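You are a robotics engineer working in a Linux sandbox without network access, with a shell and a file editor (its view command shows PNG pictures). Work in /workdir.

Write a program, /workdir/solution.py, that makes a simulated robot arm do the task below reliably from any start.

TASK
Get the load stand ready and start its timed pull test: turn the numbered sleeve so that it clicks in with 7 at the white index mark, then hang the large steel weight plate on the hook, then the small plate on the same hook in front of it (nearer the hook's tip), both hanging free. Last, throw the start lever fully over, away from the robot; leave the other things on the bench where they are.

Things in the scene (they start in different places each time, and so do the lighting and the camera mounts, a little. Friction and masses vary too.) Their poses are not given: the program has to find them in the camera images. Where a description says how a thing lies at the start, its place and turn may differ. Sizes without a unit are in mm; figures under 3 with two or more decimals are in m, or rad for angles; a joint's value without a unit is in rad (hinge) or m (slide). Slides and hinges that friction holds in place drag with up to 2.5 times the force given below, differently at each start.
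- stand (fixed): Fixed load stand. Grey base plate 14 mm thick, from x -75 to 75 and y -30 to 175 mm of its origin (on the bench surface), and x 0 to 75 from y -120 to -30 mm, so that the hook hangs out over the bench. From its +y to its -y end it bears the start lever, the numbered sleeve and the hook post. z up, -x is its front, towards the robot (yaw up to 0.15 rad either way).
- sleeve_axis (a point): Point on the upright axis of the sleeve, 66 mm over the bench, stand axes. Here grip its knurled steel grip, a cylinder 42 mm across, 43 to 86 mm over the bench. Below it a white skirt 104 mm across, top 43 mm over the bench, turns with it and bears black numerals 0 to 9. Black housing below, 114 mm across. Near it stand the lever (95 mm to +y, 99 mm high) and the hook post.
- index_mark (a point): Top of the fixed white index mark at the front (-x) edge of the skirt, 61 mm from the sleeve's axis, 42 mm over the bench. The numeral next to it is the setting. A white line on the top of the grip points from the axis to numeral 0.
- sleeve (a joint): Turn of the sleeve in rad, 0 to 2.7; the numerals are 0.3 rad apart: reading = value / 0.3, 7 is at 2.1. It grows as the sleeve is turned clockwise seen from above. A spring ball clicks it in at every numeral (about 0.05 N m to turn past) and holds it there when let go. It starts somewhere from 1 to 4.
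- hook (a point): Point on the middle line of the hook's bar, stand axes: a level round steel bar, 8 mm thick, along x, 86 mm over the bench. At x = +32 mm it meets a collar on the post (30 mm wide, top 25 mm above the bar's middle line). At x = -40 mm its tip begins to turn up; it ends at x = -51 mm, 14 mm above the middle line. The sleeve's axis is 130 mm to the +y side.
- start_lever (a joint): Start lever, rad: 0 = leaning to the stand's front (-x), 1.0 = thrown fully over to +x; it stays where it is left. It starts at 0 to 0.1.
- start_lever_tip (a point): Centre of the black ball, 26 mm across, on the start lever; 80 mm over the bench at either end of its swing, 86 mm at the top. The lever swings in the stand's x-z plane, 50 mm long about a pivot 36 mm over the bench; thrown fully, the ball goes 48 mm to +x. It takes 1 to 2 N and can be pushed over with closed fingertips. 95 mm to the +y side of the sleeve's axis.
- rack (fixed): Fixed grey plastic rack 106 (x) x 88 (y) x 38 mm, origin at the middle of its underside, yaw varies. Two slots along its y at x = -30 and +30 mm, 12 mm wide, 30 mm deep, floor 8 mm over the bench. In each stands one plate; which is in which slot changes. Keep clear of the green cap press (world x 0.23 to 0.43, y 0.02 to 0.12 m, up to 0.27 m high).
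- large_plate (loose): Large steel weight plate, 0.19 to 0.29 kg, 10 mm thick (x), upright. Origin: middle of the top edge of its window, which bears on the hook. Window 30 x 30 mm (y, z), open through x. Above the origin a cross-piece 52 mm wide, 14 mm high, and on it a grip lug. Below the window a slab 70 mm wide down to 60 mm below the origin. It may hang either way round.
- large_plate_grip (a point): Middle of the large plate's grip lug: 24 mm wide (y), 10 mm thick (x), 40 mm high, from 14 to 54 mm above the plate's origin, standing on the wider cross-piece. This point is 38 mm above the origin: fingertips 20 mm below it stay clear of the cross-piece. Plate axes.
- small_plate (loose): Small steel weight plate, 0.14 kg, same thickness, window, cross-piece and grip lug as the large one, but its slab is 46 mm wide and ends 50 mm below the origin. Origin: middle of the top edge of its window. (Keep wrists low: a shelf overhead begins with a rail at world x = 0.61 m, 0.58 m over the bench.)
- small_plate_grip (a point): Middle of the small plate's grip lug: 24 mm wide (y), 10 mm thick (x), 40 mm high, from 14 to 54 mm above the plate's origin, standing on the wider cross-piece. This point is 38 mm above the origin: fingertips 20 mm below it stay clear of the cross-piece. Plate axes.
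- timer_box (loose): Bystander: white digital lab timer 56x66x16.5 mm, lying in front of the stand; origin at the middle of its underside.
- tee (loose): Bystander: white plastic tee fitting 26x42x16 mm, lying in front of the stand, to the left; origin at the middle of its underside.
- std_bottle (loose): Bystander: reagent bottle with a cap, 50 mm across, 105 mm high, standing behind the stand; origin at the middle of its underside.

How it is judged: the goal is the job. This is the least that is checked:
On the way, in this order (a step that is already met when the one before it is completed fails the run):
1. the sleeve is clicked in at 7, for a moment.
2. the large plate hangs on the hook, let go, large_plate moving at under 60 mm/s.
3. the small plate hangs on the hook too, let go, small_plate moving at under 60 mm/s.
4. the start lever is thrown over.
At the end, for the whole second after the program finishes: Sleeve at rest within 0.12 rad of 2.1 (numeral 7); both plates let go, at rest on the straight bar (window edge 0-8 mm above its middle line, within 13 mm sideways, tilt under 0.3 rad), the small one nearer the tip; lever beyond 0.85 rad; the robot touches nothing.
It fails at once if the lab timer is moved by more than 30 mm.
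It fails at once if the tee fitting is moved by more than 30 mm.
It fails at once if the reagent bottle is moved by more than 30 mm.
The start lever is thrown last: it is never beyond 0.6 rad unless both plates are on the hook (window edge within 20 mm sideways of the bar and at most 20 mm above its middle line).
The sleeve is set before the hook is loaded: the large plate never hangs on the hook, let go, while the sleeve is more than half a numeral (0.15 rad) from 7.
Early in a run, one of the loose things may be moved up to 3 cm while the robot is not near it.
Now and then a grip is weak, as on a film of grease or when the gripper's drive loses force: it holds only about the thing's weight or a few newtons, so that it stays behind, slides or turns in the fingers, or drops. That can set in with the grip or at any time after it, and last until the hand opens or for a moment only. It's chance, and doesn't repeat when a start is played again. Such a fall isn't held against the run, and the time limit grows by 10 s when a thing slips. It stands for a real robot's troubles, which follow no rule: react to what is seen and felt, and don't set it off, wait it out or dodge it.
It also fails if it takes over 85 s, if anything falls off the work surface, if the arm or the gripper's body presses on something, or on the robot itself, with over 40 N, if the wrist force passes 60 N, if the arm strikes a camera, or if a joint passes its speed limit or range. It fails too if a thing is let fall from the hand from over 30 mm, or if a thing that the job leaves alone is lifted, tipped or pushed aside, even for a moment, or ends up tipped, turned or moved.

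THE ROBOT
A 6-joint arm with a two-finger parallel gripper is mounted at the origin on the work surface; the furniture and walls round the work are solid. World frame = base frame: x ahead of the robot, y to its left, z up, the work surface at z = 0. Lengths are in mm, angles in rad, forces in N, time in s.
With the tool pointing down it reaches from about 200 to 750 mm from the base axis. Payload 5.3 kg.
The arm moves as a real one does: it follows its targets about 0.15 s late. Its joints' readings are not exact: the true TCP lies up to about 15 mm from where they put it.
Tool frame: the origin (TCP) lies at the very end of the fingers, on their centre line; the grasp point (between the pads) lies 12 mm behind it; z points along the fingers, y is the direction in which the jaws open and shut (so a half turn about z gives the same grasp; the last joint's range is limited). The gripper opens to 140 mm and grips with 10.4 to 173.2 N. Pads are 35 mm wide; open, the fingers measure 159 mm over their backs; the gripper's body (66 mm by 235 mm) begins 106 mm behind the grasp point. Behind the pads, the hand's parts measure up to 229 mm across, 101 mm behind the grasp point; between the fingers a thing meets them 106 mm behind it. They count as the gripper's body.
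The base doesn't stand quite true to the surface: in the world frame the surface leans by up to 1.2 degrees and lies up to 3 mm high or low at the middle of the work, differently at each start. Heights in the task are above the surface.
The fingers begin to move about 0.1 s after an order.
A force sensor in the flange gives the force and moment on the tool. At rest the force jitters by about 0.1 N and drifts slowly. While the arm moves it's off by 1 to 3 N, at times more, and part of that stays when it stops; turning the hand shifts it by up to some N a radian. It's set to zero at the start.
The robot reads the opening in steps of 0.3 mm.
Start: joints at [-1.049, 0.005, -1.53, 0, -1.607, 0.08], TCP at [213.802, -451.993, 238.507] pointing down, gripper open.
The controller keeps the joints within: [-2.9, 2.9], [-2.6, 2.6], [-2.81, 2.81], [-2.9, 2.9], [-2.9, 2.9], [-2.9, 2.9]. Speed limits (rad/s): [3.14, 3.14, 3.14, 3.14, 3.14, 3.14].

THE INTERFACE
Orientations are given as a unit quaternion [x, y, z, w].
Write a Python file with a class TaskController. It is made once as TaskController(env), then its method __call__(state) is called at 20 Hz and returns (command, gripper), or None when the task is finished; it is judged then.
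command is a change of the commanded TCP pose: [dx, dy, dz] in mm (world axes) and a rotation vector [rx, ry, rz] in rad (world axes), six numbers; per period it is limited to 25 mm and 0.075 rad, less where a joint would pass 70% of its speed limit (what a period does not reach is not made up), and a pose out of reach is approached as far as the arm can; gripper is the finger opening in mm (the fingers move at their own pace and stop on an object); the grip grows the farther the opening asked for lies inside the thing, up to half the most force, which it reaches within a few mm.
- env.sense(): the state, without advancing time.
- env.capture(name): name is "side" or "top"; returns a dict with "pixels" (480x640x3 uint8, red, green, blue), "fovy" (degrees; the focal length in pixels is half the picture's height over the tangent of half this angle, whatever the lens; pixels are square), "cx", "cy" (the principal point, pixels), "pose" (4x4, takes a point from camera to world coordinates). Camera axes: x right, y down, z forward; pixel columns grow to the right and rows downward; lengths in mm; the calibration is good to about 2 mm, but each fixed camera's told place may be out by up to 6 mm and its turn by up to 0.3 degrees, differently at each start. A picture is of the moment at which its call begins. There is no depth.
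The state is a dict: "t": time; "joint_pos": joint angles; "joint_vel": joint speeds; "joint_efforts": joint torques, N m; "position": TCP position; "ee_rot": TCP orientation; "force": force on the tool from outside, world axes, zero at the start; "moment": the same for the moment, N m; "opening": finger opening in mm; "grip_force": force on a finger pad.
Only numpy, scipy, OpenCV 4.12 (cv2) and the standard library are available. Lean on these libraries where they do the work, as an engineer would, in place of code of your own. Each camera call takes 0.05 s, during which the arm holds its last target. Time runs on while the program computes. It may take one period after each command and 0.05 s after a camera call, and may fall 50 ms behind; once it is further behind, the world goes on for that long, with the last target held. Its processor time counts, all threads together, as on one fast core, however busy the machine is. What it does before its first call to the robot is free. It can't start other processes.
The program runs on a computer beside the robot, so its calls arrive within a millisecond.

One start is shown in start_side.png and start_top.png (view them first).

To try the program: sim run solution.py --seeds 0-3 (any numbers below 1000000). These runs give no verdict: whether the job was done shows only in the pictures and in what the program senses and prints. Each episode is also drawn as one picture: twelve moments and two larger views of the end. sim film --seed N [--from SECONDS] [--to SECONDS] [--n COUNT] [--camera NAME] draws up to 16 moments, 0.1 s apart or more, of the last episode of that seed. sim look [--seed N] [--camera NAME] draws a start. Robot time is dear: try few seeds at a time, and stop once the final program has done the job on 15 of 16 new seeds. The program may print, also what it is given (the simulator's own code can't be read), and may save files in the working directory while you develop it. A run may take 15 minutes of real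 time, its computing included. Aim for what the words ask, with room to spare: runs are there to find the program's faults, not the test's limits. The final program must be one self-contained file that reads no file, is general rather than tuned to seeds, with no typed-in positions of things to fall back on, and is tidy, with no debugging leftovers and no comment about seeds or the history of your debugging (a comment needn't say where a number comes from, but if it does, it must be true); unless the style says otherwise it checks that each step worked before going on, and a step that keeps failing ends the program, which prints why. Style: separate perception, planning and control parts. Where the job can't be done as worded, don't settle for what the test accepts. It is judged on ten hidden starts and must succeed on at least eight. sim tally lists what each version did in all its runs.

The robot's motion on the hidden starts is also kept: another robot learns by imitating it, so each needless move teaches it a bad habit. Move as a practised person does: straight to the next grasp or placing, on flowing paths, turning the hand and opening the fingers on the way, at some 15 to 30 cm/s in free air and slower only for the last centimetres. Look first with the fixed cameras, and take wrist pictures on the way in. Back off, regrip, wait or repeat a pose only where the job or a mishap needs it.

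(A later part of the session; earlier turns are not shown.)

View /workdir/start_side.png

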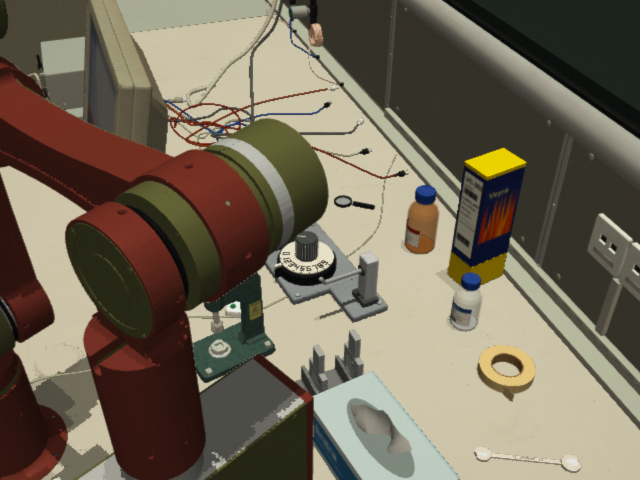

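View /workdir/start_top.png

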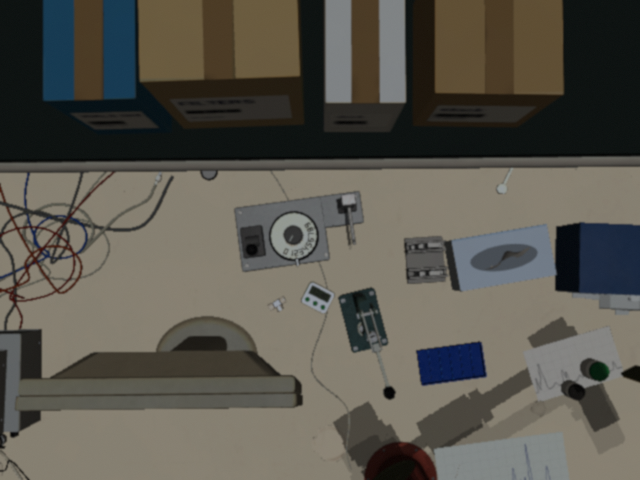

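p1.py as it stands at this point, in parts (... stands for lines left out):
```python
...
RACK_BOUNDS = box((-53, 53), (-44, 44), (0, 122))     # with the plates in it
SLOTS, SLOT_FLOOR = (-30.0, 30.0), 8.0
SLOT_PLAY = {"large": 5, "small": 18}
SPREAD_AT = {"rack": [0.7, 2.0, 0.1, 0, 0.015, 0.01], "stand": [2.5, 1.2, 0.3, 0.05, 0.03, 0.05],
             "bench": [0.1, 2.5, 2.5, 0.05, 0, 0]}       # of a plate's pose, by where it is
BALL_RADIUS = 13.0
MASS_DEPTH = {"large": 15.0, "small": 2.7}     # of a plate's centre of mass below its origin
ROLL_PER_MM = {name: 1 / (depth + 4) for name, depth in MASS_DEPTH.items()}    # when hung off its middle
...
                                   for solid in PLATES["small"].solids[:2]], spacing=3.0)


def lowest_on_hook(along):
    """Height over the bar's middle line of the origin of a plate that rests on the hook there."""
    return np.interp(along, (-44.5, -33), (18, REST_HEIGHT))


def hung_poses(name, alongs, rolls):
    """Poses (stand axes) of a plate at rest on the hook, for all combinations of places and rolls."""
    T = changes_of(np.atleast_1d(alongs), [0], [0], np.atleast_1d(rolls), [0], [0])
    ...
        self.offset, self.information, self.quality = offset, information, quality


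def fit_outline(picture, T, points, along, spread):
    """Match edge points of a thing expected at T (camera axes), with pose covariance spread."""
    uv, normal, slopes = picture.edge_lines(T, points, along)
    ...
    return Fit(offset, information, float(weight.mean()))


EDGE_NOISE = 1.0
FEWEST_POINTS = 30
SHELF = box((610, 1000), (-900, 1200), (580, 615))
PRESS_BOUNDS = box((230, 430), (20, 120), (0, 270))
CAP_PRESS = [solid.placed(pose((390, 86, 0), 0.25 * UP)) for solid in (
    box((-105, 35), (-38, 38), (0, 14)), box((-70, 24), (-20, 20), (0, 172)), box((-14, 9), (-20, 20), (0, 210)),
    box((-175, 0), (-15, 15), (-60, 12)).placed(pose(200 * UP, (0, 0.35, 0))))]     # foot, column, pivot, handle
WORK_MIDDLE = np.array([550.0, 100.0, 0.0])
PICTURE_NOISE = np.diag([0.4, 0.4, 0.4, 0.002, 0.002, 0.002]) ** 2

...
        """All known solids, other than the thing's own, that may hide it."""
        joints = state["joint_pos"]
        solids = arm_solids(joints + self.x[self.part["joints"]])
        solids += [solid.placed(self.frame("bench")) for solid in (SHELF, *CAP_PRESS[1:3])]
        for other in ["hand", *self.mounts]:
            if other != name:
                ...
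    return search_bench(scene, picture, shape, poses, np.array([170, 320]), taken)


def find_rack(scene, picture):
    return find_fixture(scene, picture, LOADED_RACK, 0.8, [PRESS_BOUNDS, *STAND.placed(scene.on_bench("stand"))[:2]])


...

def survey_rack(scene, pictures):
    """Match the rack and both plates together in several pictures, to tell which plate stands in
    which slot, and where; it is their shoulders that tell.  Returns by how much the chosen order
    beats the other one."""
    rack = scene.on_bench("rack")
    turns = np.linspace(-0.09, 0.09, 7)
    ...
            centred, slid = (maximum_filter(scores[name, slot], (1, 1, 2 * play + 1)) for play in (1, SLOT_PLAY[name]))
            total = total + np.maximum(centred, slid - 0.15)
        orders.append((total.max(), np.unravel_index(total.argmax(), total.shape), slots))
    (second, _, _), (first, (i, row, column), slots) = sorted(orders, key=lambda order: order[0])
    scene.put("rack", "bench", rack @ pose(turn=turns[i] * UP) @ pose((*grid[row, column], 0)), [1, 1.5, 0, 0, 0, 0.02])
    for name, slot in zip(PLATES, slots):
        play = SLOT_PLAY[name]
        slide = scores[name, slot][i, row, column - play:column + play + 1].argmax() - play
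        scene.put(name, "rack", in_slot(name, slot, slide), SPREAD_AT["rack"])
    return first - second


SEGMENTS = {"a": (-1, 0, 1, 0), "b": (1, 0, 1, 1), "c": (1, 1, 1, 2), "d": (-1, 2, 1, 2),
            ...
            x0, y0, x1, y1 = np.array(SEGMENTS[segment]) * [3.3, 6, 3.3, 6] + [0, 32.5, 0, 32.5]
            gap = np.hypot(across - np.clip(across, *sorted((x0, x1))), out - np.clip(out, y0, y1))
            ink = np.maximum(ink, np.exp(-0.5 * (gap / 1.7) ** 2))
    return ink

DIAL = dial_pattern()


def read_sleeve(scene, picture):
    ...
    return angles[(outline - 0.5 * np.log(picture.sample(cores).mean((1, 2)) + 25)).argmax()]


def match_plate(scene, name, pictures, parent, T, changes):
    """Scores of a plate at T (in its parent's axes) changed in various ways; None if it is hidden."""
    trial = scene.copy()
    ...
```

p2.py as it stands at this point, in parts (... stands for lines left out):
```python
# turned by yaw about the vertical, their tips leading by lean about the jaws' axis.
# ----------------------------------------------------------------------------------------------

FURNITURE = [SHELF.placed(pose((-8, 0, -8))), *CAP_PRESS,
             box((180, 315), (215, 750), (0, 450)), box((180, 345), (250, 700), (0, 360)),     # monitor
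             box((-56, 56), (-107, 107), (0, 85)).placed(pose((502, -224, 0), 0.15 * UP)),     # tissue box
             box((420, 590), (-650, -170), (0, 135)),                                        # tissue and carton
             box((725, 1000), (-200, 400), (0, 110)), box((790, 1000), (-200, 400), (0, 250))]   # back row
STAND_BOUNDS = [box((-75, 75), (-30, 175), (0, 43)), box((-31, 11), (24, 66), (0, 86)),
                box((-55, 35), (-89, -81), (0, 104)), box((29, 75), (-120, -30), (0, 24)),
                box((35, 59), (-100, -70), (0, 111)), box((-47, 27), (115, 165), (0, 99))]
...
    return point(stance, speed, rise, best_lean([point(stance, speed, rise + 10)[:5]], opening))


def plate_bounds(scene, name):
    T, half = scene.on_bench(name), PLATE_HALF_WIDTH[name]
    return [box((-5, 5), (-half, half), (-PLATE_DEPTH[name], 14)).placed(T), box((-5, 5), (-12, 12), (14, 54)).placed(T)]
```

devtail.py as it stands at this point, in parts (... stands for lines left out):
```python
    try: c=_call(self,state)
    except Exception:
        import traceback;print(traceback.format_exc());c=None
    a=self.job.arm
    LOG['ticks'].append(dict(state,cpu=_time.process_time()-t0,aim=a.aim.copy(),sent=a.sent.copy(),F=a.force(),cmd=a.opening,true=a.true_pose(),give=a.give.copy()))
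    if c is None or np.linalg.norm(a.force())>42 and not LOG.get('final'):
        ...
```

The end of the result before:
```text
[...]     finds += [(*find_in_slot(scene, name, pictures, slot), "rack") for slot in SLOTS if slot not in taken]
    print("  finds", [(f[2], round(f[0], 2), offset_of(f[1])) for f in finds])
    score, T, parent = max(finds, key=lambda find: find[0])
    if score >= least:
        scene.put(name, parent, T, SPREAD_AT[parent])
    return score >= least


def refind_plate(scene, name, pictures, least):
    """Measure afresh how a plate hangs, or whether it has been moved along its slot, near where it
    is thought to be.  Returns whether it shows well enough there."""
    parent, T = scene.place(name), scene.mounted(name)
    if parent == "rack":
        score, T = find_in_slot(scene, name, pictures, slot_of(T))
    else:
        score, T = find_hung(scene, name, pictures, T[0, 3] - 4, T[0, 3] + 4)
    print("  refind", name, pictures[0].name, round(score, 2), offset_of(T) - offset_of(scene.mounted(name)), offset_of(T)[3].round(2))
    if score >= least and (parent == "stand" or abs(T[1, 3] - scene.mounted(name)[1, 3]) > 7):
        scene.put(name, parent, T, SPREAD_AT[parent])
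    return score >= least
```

```bash
cd /workdir && python3 - <<'E'
def rep(a,b):
    global s
    assert s.count(a)==1,a
    s=s.replace(a,b)
s=open('p1.py').read()
s='''"""Set the load stand's sleeve to 7, hang the large and then the small plate, and throw the lever.

Geometry:    transforms, solids, and models of the robot, the furniture and the things.
Perception:  matches those models to the edges in the two cameras' pictures.
Planning:    chooses grasps, and smooth paths that keep clear of the obstacles.
Control:     follows the paths, feels for contacts, checks each step and repeats one that failed.

Lengths are in mm, angles in rad, forces in N.
"""
'''+s
i=s.index('def match_plate(')
s=s[:i]+'''CLEAR_MATCH = 0.1       # score that shows a plate in a wide search
FAINT_MATCH = 0.06      # score that confirms it where it is expected


def match_plate(scene, name, picture, parent, T, changes, doubt=0.0):
    """Best score and pose of a plate at T (in its parent's axes) changed in various ways, each way
    less its doubt.  The score is -1 if the plate would be hidden."""
    trial = scene.copy()
    trial.put(name, parent, T, np.zeros(6))
    seen_pose, points, along = trial.in_view(name, picture)
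    if len(points) < FEWEST_POINTS:
        return -1.0, T
    thin = slice(None, None, len(points) // 160 + 1)
    scores = picture.on_edges(seen_pose @ changes, points[thin], along[thin])
    best = (scores - doubt).argmax()
    return scores[best], T @ changes[best]


def find_held(scene, name, picture, gripped, swings):
    """Pose of a held plate in hand axes if it has plainly moved from where it is thought to be."""
    play = np.arange(-2, 2.1, 0.5)
    nearby = changes_of(play, [0], (-2, 0, 2), [0], [0], [0])
    slid = changes_of(play, [0], -np.arange(0, 33, 2), [0], swings, [0], about=(0, 0, 30))
    unmoved, _ = match_plate(scene, name, picture, "hand", scene.mounted(name), nearby)
    score, hold = match_plate(scene, name, picture, "hand", gripped, slid)
    return hold if score > max(unmoved + 0.05, 0.08) else None


def find_hung(scene, name, picture, first, last, roll=0.0):
    """Score and pose (stand axes) of a plate hanging between two places on the bar, at about this roll."""
    T = hung_poses(name, (first + last) / 2, roll)[0]
    poses = hung_poses(name, np.arange(first, last + 0.1), roll + np.arange(-0.36, 0.37, 0.04))
    return match_plate(scene, name, picture, "stand", T, inverse(T) @ poses, 0.06 * np.abs(poses[:, 2, 1]))


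def find_in_slot(scene, name, picture, slot):
    """Score and pose (rack axes) of a plate standing in a slot."""
    play = SLOT_PLAY[name]
    changes = changes_of(np.arange(-1, 1.1, 0.5), np.arange(-play, play + 0.1, 1.5), [0], [0], (-0.05, -0.02, 0, 0.02, 0.05),
                         [0], about=(0, 0, 15 - PLATE_DEPTH[name]))
    return match_plate(scene, name, picture, "rack", in_slot(name, slot), changes)


def slot_of(T):
    return SLOTS[int(T[0, 3] > 0)]


def locate_plate(scene, name, picture):
    """Search the hook and the free slots for a plate, and put it in the scene.  Returns whether it was found."""
    scene.forget(name)
    taken = [slot_of(scene.mounted(other)) for other in PLATES if scene.place(other) == "rack"]
    last = max(scene.mounted("large")[0, 3] - 10, -40) if scene.place("large") == "stand" else 24
    finds = [(*find_hung(scene, name, picture, -41, last, roll), "stand") for roll in (-0.7, 0.0, 0.7)]
    finds += [(*find_in_slot(scene, name, picture, slot), "rack") for slot in SLOTS if slot not in taken]
    scores = [score + (CLEAR_MATCH - FAINT_MATCH) * (parent == "rack") for score, _, parent in finds]
    if max(scores) < CLEAR_MATCH:
        return False
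    _, T, parent = finds[np.argmax(scores)]
    scene.put(name, parent, T, SPREAD_AT[parent])
    return True


def confirm_hung(scene, name, picture):
    """Measure how a plate hangs near where it is thought to be.  Returns whether it shows there."""
    along = scene.mounted(name)[0, 3]
    score, T = find_hung(scene, name, picture, along - 4, along + 4)
    if score >= FAINT_MATCH:
        scene.put(name, "stand", T, SPREAD_AT["stand"])
    return score >= FAINT_MATCH


def track_in_slot(scene, name, picture):
    """Notice if a plate has been moved far along its slot."""
    score, T = find_in_slot(scene, name, picture, slot_of(scene.mounted(name)))
    if score >= CLEAR_MATCH and abs(T[1, 3] - scene.mounted(name)[1, 3]) > 7:
        scene.put(name, "rack", T, SPREAD_AT["rack"])
'''
rep('''SPREAD_AT = {"rack": [0.7, 2.0, 0.1, 0, 0.015, 0.01], "stand": [2.5, 1.2, 0.3, 0.05, 0.03, 0.05],
             "bench": [0.1, 2.5, 2.5, 0.05, 0, 0]}       # of a plate's pose, by where it is
''','')
rep('''EDGE_NOISE = 1.0
FEWEST_POINTS = 30
''','''FEWEST_POINTS = 30
SPREAD_AT = {"rack": [0.7, 2.0, 0.1, 0, 0.015, 0.01], "stand": [2.5, 1.2, 0.3, 0.05, 0.03, 0.05]}    # of a plate's pose
''')
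rep("def fit_outline(","EDGE_NOISE = 1.0        # pixels\n\n\ndef fit_outline(")
i=s.index('SHELF = box');j=s.index('WORK_MIDDLE =');s=s[:i]+s[j:]
rep('''def lowest_on_hook(''','''# The room's fixed furniture, in bench axes.
SHELF = box((610, 1000), (-900, 1200), (580, 615))
PRESS_BOUNDS = box((230, 430), (20, 120), (0, 270))
PRESS_FOOT, PRESS_COLUMN, PRESS_PIVOT, PRESS_HANDLE = (solid.placed(pose((390, 86, 0), 0.25 * UP)) for solid in (
    box((-105, 35), (-38, 38), (0, 14)), box((-70, 24), (-20, 20), (0, 172)), box((-14, 9), (-20, 20), (0, 210)),
    box((-175, 0), (-15, 15), (-60, 12)).placed(pose(200 * UP, (0, 0.35, 0)))))
TISSUE_BOX = box((-56, 56), (-107, 107), (0, 85)).placed(pose((502, -224, 0), 0.15 * UP))
FURNITURE = [SHELF.placed(pose((-8, 0, -8))), PRESS_FOOT, PRESS_COLUMN, PRESS_PIVOT, PRESS_HANDLE, TISSUE_BOX,
             box((180, 315), (215, 750), (0, 450)), box((180, 345), (250, 700), (0, 360)),       # monitor
             box((420, 590), (-650, -170), (0, 135)),                                           # tissue and carton
             box((725, 1000), (-200, 400), (0, 110)), box((790, 1000), (-200, 400), (0, 250))]   # back row


def lowest_on_hook(''')
rep("(SHELF, *CAP_PRESS[1:3])","(SHELF, PRESS_COLUMN, PRESS_PIVOT, TISSUE_BOX)")
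rep('''def hung_poses(''','''def highest_on_hook(along):
    """The same for a plate whose window's lower edge touches the hook from below."""
    return np.interp(along, (-58, -47), (40, 26))


def hung_poses(''')
rep('''it is their shoulders that tell.  Returns by how much the chosen order
    beats the other one."""''','''it is their shoulders that tell."""''')
rep("    (second, _, _), (first, (i, row, column), slots) = sorted(orders, key=lambda order: order[0])\n","    _, (i, row, column), slots = max(orders, key=lambda order: order[0])\n")
rep("    return first - second\n","")
rep("1, 0.12)\n\n\n\n","1, 0.12)\n\n\n")
rep("    return ink\n\nDIAL","    return ink\n\n\nDIAL")
open('p1.py','w').write(s)

s=open('p2.py').read()
i=s.index('FURNITURE =');j=s.index('STAND_BOUNDS =');s=s[:i]+s[j:]
open('p2.py','w').write(s)

s=open('p3.py').read()
i=s.index('SETTING = 7');j=s.index('class TaskController')
s=s[:i]+'''SETTING = 7 * NUMERAL_STEP
MOST_ROLL = 0.23        # of a plate that hangs well
BUMP = 20.0             # N: more than a free move shows
FIRM_GRIP = 60.0        # N
TRIES = 4


def tries(why):
    """Count the attempts at a step, and give up after the last."""
    yield from range(TRIES)
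    raise Failure(why)


class Carry:
    """Takes the plate in the hand to the hook and lowers it onto the bar, by sight and by feel."""

    def __init__(self, arm, name, aside, pitch):
        self.arm, self.scene, self.name, self.aside = arm, arm.scene, name, aside
        self.gripped = self.scene.mounted(name)
        self.offset = pose((0, -aside, 0), (0, pitch, 0))
        self.along = place_on_bar(self.scene, name)
        self.axes = self.scene.on_bench("stand")[:3, :3]
        self.slack = False      # whether the grip was weak a period ago
        self.pressing = 0.0     # force that is left of the last contact

    def run(self):
        """Returns whether the plate was felt to settle on the bar as planned."""
        arm = self.arm
        for _ in tries(f"the {self.name} plate does not go onto the hook"):
            if self.lined_up():
                yield from arm.wait(0.15)
                self.pressing = np.linalg.norm(arm.force())
            path, looks = self.plan()
            reason = yield from arm.follow(path, lambda: hook_stance(self.scene, self.hold(), self.along, 0), looks, self.watch)
            reason = reason or (yield from arm.wait(0.3, self.watch))
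            arm.halt()
            if reason == "seated":
                yield from self.centre()
                return not self.slack and self.place()[2] < REST_HEIGHT + 3
            arm.report(f"the {self.name} plate {reason or 'was not felt to meet the bar'}")
            if reason != "was stopped":
                return False
            self.feel_hold()
            yield from arm.wait(0.1)
            self.pressing = np.linalg.norm(arm.force())
            self.check_hold(swings=np.arange(-0.24, 0.25, 0.06))

    def hold(self):
        return self.scene.mounted(self.name) @ self.offset

    def place(self):
        """Where the plate's origin is: along, beside and over the bar."""
        return self.scene.relative(self.name, "stand", self.arm.joints)[:3, 3] - HOOK_AT

    def lined_up(self):
        x, y, z = self.place()
        return x > AT_TIP - 11 and abs(y) < 15 and -5 < z < 45

    def plan(self):
        """The way onto the bar from where the plate now is, and the looks to take on it."""
        arm, scene = self.arm, self.scene
        if self.lined_up():
            x = self.place()[0]
            return Path([point(arm.aim, 50), *threading(scene, self.hold(), x - 7 if x < AT_TIP else x, self.along)]), []
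        start = line_up(scene, self.name)[0]
        lift = [point(arm.aim, 90), point(arm.aim, 130, 26), point(arm.aim, 170, 52)]
        room = Room(obstacles(scene), LUG_WIDTH, [load_probes(self.name, scene.mounted(self.name))])
        path = route(lift, threading(scene, self.hold(), start, self.along), room, CLOSE_CLEARANCE, fixed_lean=True)
        near = self.along - start + 14
        return path, [(max(path.left(0) - 100, near + 60), self.check_hold),
                      (near + 35, partial(arm.see, "top", "hand")), (near, self.check_hold)]

    def watch(self, left):
        arm = self.arm
        if not arm.holding():
            return "slipped out of the fingers"
        (x, y, _), lined_up, force = self.place(), self.lined_up(), arm.force() @ self.axes
        was_slack, self.slack = self.slack, arm.state["grip_force"] < FIRM_GRIP
        self.pressing = min(self.pressing, np.linalg.norm(force))
        arrived = x > self.along - 6
        if lined_up and x > PAST_BEND and force[2] > self.pressing + (3.5 if arrived else 6):
            return "seated" if arrived else "met the bar early"
        if np.linalg.norm(force) > self.pressing + (9 if lined_up else BUMP):
            return "was stopped"
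        if not lined_up:
            arm.tare(0.25)
        elif x > AT_TIP:
            arm.give += 0.3 * (np.clip(self.aside - y, -2, 2) * self.axes[:, 1] - arm.give)
        if self.slack and not was_slack:
            arm.report(f"the grip on the {self.name} plate went weak")
        if was_slack and not self.slack:
            self.check_hold()
        return None

    def check_hold(self, swings=(0,)):
        """See whether the plate has moved in the fingers."""
        hold = find_held(self.scene, self.name, self.arm.see("side", "hand"), self.gripped, swings)
        if hold is not None:
            self.arm.report(f"the {self.name} plate has slid {-(inverse(self.gripped) @ hold)[2, 3]:.0f} mm in the fingers")
            self.scene.put(self.name, "hand", hold, np.zeros(6))

    def feel_hold(self):
        """The hook has stopped the plate: that tells how high it really sits in the fingers."""
        x, _, z = self.place()
        if not self.lined_up():
            return
        if (self.arm.force() @ self.axes)[2] < -4:
            height = highest_on_hook(x)
        else:
            height = lowest_on_hook(x) - (3 if x < AT_TIP else 0)
        self.scene.put(self.name, "hand", self.scene.mounted(self.name) @ pose((height - z) * UP), np.zeros(6))

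    def centre(self):
        """Bring the plate to the middle of the bar if a sticking joint has kept it off: it would hang askew."""
        off = self.aside - self.place()[1]
        if abs(off) * ROLL_PER_MM[self.name] > 0.12:
            self.arm.give = (off + 1.2 * np.sign(off)) * self.axes[:, 1]
            yield from self.arm.wait(2.0, lambda _: (self.aside - self.place()[1]) * np.sign(off) < 0.6)
            self.arm.halt()


class Job:
    """The steps of the task, each with its check.  They are generators that yield a command per period."""

    def __init__(self, arm):
        self.arm, self.scene = arm, arm.scene
        self.first_top = self.first_rack = None
        self.turn = self.lever = None
        self.astride = None         # what the open fingers are either side of, if anything
        self.pitch = 0.0            # at which the plate last reached for is to be threaded
        self.set_down_at = {}       # how far beside the bar's middle each plate was let go
        self.seen_hanging = set()

    def run(self):
        self.survey()
        for _ in tries("the sleeve does not stay at 7"):
            yield from self.turn_sleeve()
            if self.sleeve_is_set():
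                yield from self.make_way()
                yield from self.reach_plate("large")     # the looks on the way read the sleeve again
            if self.sleeve_is_set():
                break
            self.arm.report(f"the sleeve is at {self.turn / NUMERAL_STEP:.1f}")
        for _ in tries("the plates do not hang well"):
            yield from self.hang("large")
            if self.scene.place("small") != "stand":
                yield from self.reach_plate("small")     # the looks on the way show the large plate
            if self.hangs_well("large"):
                yield from self.hang("small")
                if (yield from self.throw_lever()):
                    break
        hangs = ["{} plate {:.0f} mm along the bar, askew by {:.2f} rad".format(name, *self.hang_of(name)) for name in PLATES]
        self.arm.report(f"done: sleeve at {self.turn / NUMERAL_STEP:.1f}; {'; '.join(hangs)}; lever at {self.lever:.2f} rad")

    def go(self, arriving, opening, goal=None, looks=(), watch=None):
        """Move the empty hand from where it is, by a way in, setting the fingers once they are clear.
        Returns why it stopped short, if it did."""
        arm = self.arm
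        leaving = [point(arm.aim, 120), *(way_out(arm.aim, arm.opening) if self.astride else [])]
        self.astride = None
        path = route(leaving, arriving, Room(obstacles(self.scene), max(opening, min(arm.opening, KNOB_OPEN))))
        clear = path.left(0) - (leaving[-1][2] - leaving[0][2])

        def watch_all(left):
            if left <= clear:
                arm.opening = opening
            reason = watch(left) if watch else None
            return reason or ("bumped" if np.linalg.norm(arm.force()) > BUMP else None)

        reason = yield from arm.follow(path, goal, looks, watch_all)
        if reason:
            arm.halt()
        if reason == "bumped":
            arm.report("the hand ran into something")
            yield from arm.move(arm.aim + np.r_[35 * unit(arm.force()), 0, 0], 100)
        return reason

    # The sleeve

    def survey(self):
        arm, scene = self.arm, self.scene
        top = arm.look("top")
        if not find_stand(scene, top):
            raise Failure("the stand was not found")
        self.first_top, self.first_rack = top, find_rack(scene, top)
        self.check_sleeve(arm.see("side", "stand"))
        self.check_sleeve(top)
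        if self.turn is None:
            raise Failure("the sleeve's numerals can't be read")
        arm.halt()

    def check_sleeve(self, picture):
        turn = read_sleeve(self.scene, picture)
        if turn is not None:
            self.turn = turn

    def sleeve_is_set(self):
        return abs(self.turn - SETTING) < 0.085

    def turn_sleeve(self):
        arm, scene = self.arm, self.scene
        clicked = round(self.turn / NUMERAL_STEP) * NUMERAL_STEP
        todo = SETTING - (clicked if abs(clicked - self.turn) < 0.05 else self.turn)
        goal = partial(knob_stance, scene, todo / 2)
        if self.astride == "knob":
            yield from arm.move(goal(), 170)
        else:
            plan = ((450, "side", "hand"), (300, "top", "hand"), (210, "side", "hand", "stand"),
                    (140, "top", "hand"), (80, "side", "hand", "stand"), (30, "side", "hand"))
            looks = [(left, partial(arm.see, *what)) for left, *what in plan]
            way_in = [above(goal(), 160, 55, KNOB_OPEN), point(goal(), 100, 20), point(goal(), 60)]
            if (yield from self.go(way_in, KNOB_OPEN, goal, looks, arm.note_force)):
                return
            arm.learn_force_bias()
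        clicks = yield from self.twist_knob(todo + 0.01 * np.sign(todo))
        self.turn, self.astride = clicked + np.sign(todo) * clicks * NUMERAL_STEP, "knob"
        side = arm.look("side")
        self.check_sleeve(side)
        if not scene.place("rack"):
            self.find_plates(side)

    def twist_knob(self, angle):
        """Grip the knob, turn it clockwise while giving way sideways, and let go.  Returns the clicks felt."""
        arm = self.arm
        arm.opening = KNOB_WIDTH + 3
        yield from arm.wait(0.2, lambda _: arm.tare(0.5))
        for squeeze in (-1, 0.5, 2, 2, 2, 2):
            arm.opening = KNOB_WIDTH - squeeze
            yield from arm.wait(PERIOD, arm.comply)
        gripped, torques = arm.state, []

        def feel(left):
            arm.comply(left)
            torques.append(arm.state["moment"][2] - gripped["moment"][2])

        yield from arm.move(arm.aim - [0, 0, 0, angle, 0], 170, feel, adapt=False)
        yield from arm.wait(0.15, feel)
        arm.opening = KNOB_OPEN
        yield from arm.wait(0.1, feel)
        for state in (gripped, arm.state):
            if abs(state["opening"] - KNOB_WIDTH) < 1.5:
                self.scene.feel_knob(state["joint_pos"])
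        arm.halt()
        yield from arm.wait(PERIOD)
        return np.count_nonzero(np.diff((np.abs(torques) > 0.35).astype(int)) > 0)

    # The plates

    def find_plates(self, side):
        """Survey the rack, in the first picture from above or in a new one, whichever shows it better."""
        scene, top = self.scene, self.arm.look("top")
        score, T = self.first_rack
        if score < 0.62:
            score, T = max(self.first_rack, find_rack(scene, top), key=lambda find: find[0])
        if score < 0.45:
            raise Failure("the rack was not found")
        scene.put("rack", "bench", T, [5, 5, 0, 0, 0, 0.05])
        if len(scene.in_view("rack", top)[1]) < 0.8 * len(scene.in_view("rack", self.first_top)[1]):
            top = self.first_top
        survey_rack(scene, [top, side])
        for picture in (top, side):
            for name in ("rack", *PLATES):
                scene.observe(name, picture)

    def make_way(self):
        """If the small plate stands where the large one must pass, slide it along its slot."""
        arm, scene = self.arm, self.scene
        for _ in range(2):
            slide = slide_to_make_way(scene)
            if slide is None:
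                return
            arm.report("the small plate stands in the large one's way")
            yield from self.reach_plate("small")
            shift = np.r_[scene.on_bench("rack")[:3, 1] * (slide - scene.mounted("small")[1, 3]), 0, 0]
            if (yield from self.grip("small")):
                yield from arm.follow(Path([point(arm.aim, 50), point(arm.aim + shift / 2, 50, 7), point(arm.aim + shift, 30)]))
                yield from arm.wait(0.2)
            yield from self.let_go_and_find("small")

    def reach_plate(self, name):
        """Bring the open fingers to either side of a plate's lug."""
        arm, scene = self.arm, self.scene

        def look(camera):
            picture = arm.see(camera, "hand", name)
            if scene.place("large") == "rack":
                self.check_sleeve(picture)
            elif name == "small":
                self.inspect("large", picture)

        if self.astride == name:
            return
        for _ in tries(f"the {name} plate can't be reached"):
            lean, rise, self.pitch = plan_grasp(scene, name)
            goal, opening = partial(lug_stance, scene, name, lean, rise), lug_opening(scene, name)
            gap, parent = arm.aim - goal(), scene.place(name)
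            scene.put(name, parent, scene.mounted(name), np.add(SPREAD_AT[parent], [0, 3, 0, 0, 0, 0]))
            if np.linalg.norm(gap[:2]) < 20 and abs(gap[3]) < 0.3:
                arm.opening, self.astride = opening, None
                yield from arm.wait(1.0, lambda _: arm.state["opening"] > opening - 3)
                way_in, looks = [point(goal(), 80, 0.7 * gap[2]), point(goal(), 60)], []
            else:
                way_in = [point(goal(), 160, 60), point(goal(), 100, 25), point(goal(), 60)]
                looks = [(left, partial(look, camera)) for left, camera in ((130, "side"), (85, "top"), (45, "side"))]
            if not (yield from self.go(way_in, opening, goal, looks)):
                self.astride = name
                return
            yield from self.find_plate(name, stand_back=True)

    def hang(self, name):
        """Take a plate and hang it, going after it if it gets away.  If it is felt to settle on the bar,
        the look that confirms this is left for the way to the next step."""
        if self.scene.place(name) == "stand" and name not in self.seen_hanging:
            yield from self.find_plate(name)
        attempts = tries(f"the {name} plate does not stay on the hook")
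        while not self.hangs_well(name):
            next(attempts)
            if name in self.seen_hanging:
                self.arm.report("the {} plate hangs {:.0f} mm along the bar, askew by {:.2f} rad".format(name, *self.hang_of(name)))
            yield from self.reach_plate(name)
            aside = self.correction(name)
            if not (yield from self.grip(name)):
                yield from self.let_go_and_find(name, stand_back=True)
                continue
            carry = Carry(self.arm, name, aside, self.pitch)
            if (yield from carry.run()):
                yield from self.let_go_on_bar(name, carry.place())
                return
            yield from self.let_go_and_find(name)

    def inspect(self, name, picture):
        """Check how a plate hangs.  The coarser view from above counts only until the plate has been seen."""
        if self.scene.place(name) == "stand" and (picture.name == "side" or name not in self.seen_hanging):
            if confirm_hung(self.scene, name, picture):
                self.seen_hanging.add(name)

    def hang_of(self, name):
        """A hanging plate's place along the bar, and its roll."""
        return offset_of(self.scene.mounted(name))[[0, 3]]

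    def hangs_well(self, name):
        if name not in self.seen_hanging:
            return False
        along, roll = self.hang_of(name)
        return abs(along - place_on_bar(self.scene, name)) < 9 and abs(roll) < MOST_ROLL

    def correction(self, name):
        """How far to one side to set a plate down, going by how it came to hang the last time."""
        if name not in self.set_down_at:
            return 0.0
        return np.clip(self.set_down_at.pop(name) + self.hang_of(name)[1] / ROLL_PER_MM[name], -3, 3)

    def grip(self, name):
        """Close on a plate's lug, anew if the grip feels weak.  Returns whether the lug is in the fingers."""
        arm, scene = self.arm, self.scene
        if arm.opening > LUG_OPEN + 10:
            yield from self.right_plate(name)
        for _ in range(2):
            arm.opening = LUG_WIDTH + 3
            yield from arm.wait(0.15, lambda _: arm.tare(0.5))
            arm.opening = LUG_WIDTH - 6
            yield from arm.wait(0.2)
            if (yield from arm.wait(0.2, lambda _: arm.state["grip_force"] > FIRM_GRIP)) or not arm.holding():
                break
            arm.report(f"the grip on the {name} plate is weak")
            arm.opening = LUG_WIDTH + 10
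            yield from arm.wait(0.2)
        else:
            return False
        self.seen_hanging.discard(name)
        hold = nominal_hold(stance_of(arm.true_pose())[4])
        hold[[0, 2], 3] = (inverse(arm.true_pose()) @ gripped_pose(scene, name))[[0, 2], 3]
        scene.put(name, "hand", hold, np.zeros(6))
        return arm.holding()

    def right_plate(self, name):
        """Close slowly on a plate that hangs askew, rising ahead of its lug so that it swings upright."""
        arm = self.arm
        sag = lug_sag(arm.opening - 28)
        top = arm.aim[2] + sag
        for ahead in np.arange(arm.opening - 14, 0, -2.5):
            arm.aim[2] = top - min(lug_sag(ahead), sag)
            if np.linalg.norm(arm.force()) < 12:
                arm.opening = max(arm.opening - 2.5, LUG_WIDTH + 3)
            yield from arm.tick()
        if arm.opening > LUG_OPEN + 10:
            raise Failure(f"the {name} plate is jammed askew on the hook")

    def let_go_on_bar(self, name, place):
        """Let go of a seated plate, looking meanwhile at the one still in the rack."""
        arm, scene = self.arm, self.scene
        arm.opening, self.astride = LUG_OPEN, "hook"
        self.set_down_at[name] = place[1]
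        scene.put(name, "stand", hung_poses(name, place[0], 0.0)[0], SPREAD_AT["stand"])
        yield from arm.wait(PERIOD)
        if scene.place("small") == "rack":
            side = arm.look("side")
            self.inspect(name, side)
            track_in_slot(scene, "small", side)
        else:
            yield from arm.wait(2 * PERIOD)

    def let_go_and_find(self, name, stand_back=False):
        self.arm.opening, self.astride = LUG_OPEN, "anything"
        self.scene.forget(name)
        yield from self.arm.wait(0.5)
        yield from self.find_plate(name, stand_back)

    def find_plate(self, name, stand_back=False):
        """Look for a plate from where the arm is, or failing that with the arm out of the cameras' way."""
        arm, scene = self.arm, self.scene
        self.seen_hanging.discard(name)
        self.set_down_at.pop(name, None)
        if stand_back or not locate_plate(scene, name, arm.look("side")):
            arm.report(f"looking for the {name} plate")
            yield from self.go([point(viewing_stance(scene), 200)], LUG_OPEN)
            yield from arm.wait(0.2)
            if not any(locate_plate(scene, name, arm.see(camera, "hand")) for camera in ("side", "top")):
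                raise Failure(f"the {name} plate is neither on the hook nor in the rack")
        if scene.place(name) == "stand":
            self.seen_hanging.add(name)

    # The lever

    def throw_lever(self):
        """Push the lever over, if looks on the way show both plates hanging well.  Returns whether it did."""
        arm, scene = self.arm, self.scene
        lean = best_lean([lever_stance(scene, -70, 0, 55), lever_stance(scene, -70, 0), lever_stance(scene, -5, 0)], 0)
        at = partial(lever_stance, scene, lean=lean)
        first, last = lever_reach(0.0, lean), lever_reach(1.0, lean)

        def look(camera):
            picture = arm.see(camera, "hand")
            for name in PLATES:
                self.inspect(name, picture)

        def watch(left):
            if left > last - first + 15:
                arm.tare(0.3)
            if left < last - first + 45 and not all(map(self.hangs_well, PLATES)):
                return "not ready"
            return "at its stop" if np.linalg.norm(arm.force()) > 18 else None

        for attempt in tries("the lever does not stay over"):
            push = [point(at(first - 14, rise=40), 170), point(at(first - 14), 110), point(at(first), 80),
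                    point(at(last - 8), 70), point(at(last + 1.5 + 2 * attempt), 30)]
            if attempt == 0:
                looks = [(left, partial(look, camera)) for left, camera in ((190, "side"), (125, "top"))]
                if (yield from self.go(push, 0.0, partial(at, 0), looks, watch)) in ("not ready", "bumped"):
                    return False
            else:
                yield from arm.follow(Path([point(arm.aim, 80), *push[-2:]]), watch=watch)
            yield from arm.wait(0.15)
            arm.halt()
            yield from arm.move(at(last - 30), 120)
            yield from arm.wait(0.1)
            side = arm.look("side")
            self.check_sleeve(side)
            self.lever = read_lever(scene, side)
            if self.lever > 0.89:
                return True
            arm.report(f"the lever is at {self.lever:.2f} rad")


class TaskController:
    def __init__(self, env):
        self.env, self.arm, self.steps = env, None, None

    def __call__(self, state):
        if self.arm is None:
            self.arm = Arm(self.env, state)
            self.steps = Job(self.arm).run()
        self.arm.state = state
        try:
            return next(self.steps, None)
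        except Failure as why:
            self.arm.report(f"stopped: {why}")
            return None
'''
rep('''    def halt(self):''','''    def see(self, camera, *names):
        """Take a picture, and learn from where these things show in it."""
        picture = self.look(camera)
        for name in names:
            self.scene.observe(name, picture)
        return picture

    def holding(self):
        return self.state["opening"] > LUG_WIDTH - 3

    def report(self, news):
        print(f"{self.state['t']:.1f} s: {news}")

    def halt(self):''')
open('p3.py','w').write(s)

s=open('p2.py').read()
rep('''def plate_bounds(''','''def way_out(stance, opening):
    """Control points that lift the fingers clear of what they are at."""
    rise = np.clip(175 - stance[2], 0, 60)
    return [point(stance, 150, 0.4 * rise), above(stance, 190, rise, opening)] if rise > 5 else []


def plate_bounds(''')
open('p2.py','w').write(s)
s=open('p1.py').read()
rep('''def find_rack(scene, picture):
''','''def find_stand(scene, picture):
    """Put the stand in the scene.  Returns whether enough of its outline shows there."""
    scene.put("stand", "bench", find_fixture(scene, picture, STAND, 0.2, [PRESS_BOUNDS])[1], [8, 8, 0, 0, 0, 0.04])
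    return (scene.observe("stand", picture) or 0) > 0.33


def find_rack(scene, picture):
    """Score and pose (bench axes) of the rack with the plates in it."""
''')
open('p1.py','w').write(s)
s=open('devtail.py').read()
i=s.index('def note(');j=s.index('_call=');s=s[:i]+s[j:];s=s.replace("self.job.arm","self.arm")
open('devtail.py','w').write(s)
E
sh mk.sh; cat > t22.py <<'E'
import glob
from util import *
from solution import *
np.set_printoptions(precision=2,suppress=True,linewidth=220)
for f in sorted(glob.glob('data/r29[23][0-9]*.pkl'))+sorted(glob.glob('data/r282*.pkl')):
    L=pickle.load(open(f,'rb'));ts=[t for n,t in L['notes'] if n=='seat']
    if len(ts)!=2: continue
    P=[p for p in L['pics'] if p[2]['t']>ts[0]][0];p=Picture(*P[:3]);sc=Scene();sc.x,sc.cov,sc.mounts=P[3];sc.mounts=dict(sc.mounts)
    sl=slot_of(sc.mounted('small'));a,T=find_in_slot(sc,'small',p,sl);y=T[1,3]-sc.mounted('small')[1,3]
    sc2=sc.copy();sc2.forget('large');b,_=find_in_slot(sc2,'large',p,-sl)
    P=L['pics'][-1];p=Picture(*P[:3]);sc=Scene();sc.x,sc.cov,sc.mounts=L['final']
    e=[find_in_slot(sc,n,p,s)[0] for n in PLATES for s in SLOTS]
    h=[find_hung(sc,n,p,sc.mounted(n)[0,3]-4,sc.mounted(n)[0,3]+4) for n in PLATES]
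    print(f[5:-4],'true %.2f dy %.1f'%(a,y),'empty',np.array([b,*e]),'hung',np.array([(s,offset_of(T)[3]) for s,T in h]).ravel())
E
python3 t22.py
```

```text
r29253_360 true 0.19 dy -0.8 empty [-0.01  0.03 -0.02 -0.01 -0.03] hung [ 0.27 -0.    0.24 -0.  ]
r29254_359 true 0.14 dy -4.3 empty [-0.04 -0.02 -0.05  0.01  0.  ] hung [ 0.21 -0.    0.21 -0.08]
r29257_363 true 0.12 dy -2.5 empty [ 0.03  0.05  0.02  0.08 -0.01] hung [ 0.22 -0.04  0.19 -0.  ]
r29262_365 true 0.13 dy -0.6 empty [-0.01 -0.01 -0.   -0.02 -0.04] hung [ 0.23 -0.    0.22 -0.  ]
r29301_393 true 0.28 dy 0.7 empty [-0.03  0.01 -0.01 -0.04 -0.05] hung [ 0.24 -0.    0.17 -0.  ]
r29304_396 true 0.22 dy 1.6 empty [-0.01 -0.02 -0.01 -0.01  0.  ] hung [ 0.19 -0.04  0.15 -0.  ]
r29309_417 true 0.09 dy -0.0 empty [-0.05 -0.04 -0.06 -0.04 -0.01] hung [ 0.06 -0.08  0.1  -0.08]
r29315_409 true 0.27 dy 0.5 empty [-0.    0.    0.01 -0.01 -0.03] hung [ 0.1  -0.    0.13 -0.  ]
r28226_506 true 0.23 dy 0.8 empty [0.18 0.21 0.06 0.23 0.08] hung [ 0.21 -0.08  0.25  0.04]
r28235_500 true 0.31 dy -1.5 empty [-0.02 -0.03 -0.   -0.    0.02] hung [ 0.21 -0.04  0.18 -0.12]
r28240_504 true 0.17 dy 0.5 empty [-0.02 -0.02 -0.01 -0.04 -0.01] hung [ 0.11 -0.    0.13 -0.08]
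r28242_503 true 0.26 dy -1.0 empty [ 0.01 -0.   -0.03 -0.04 -0.03] hung [ 0.2  -0.    0.19 -0.  ]
```

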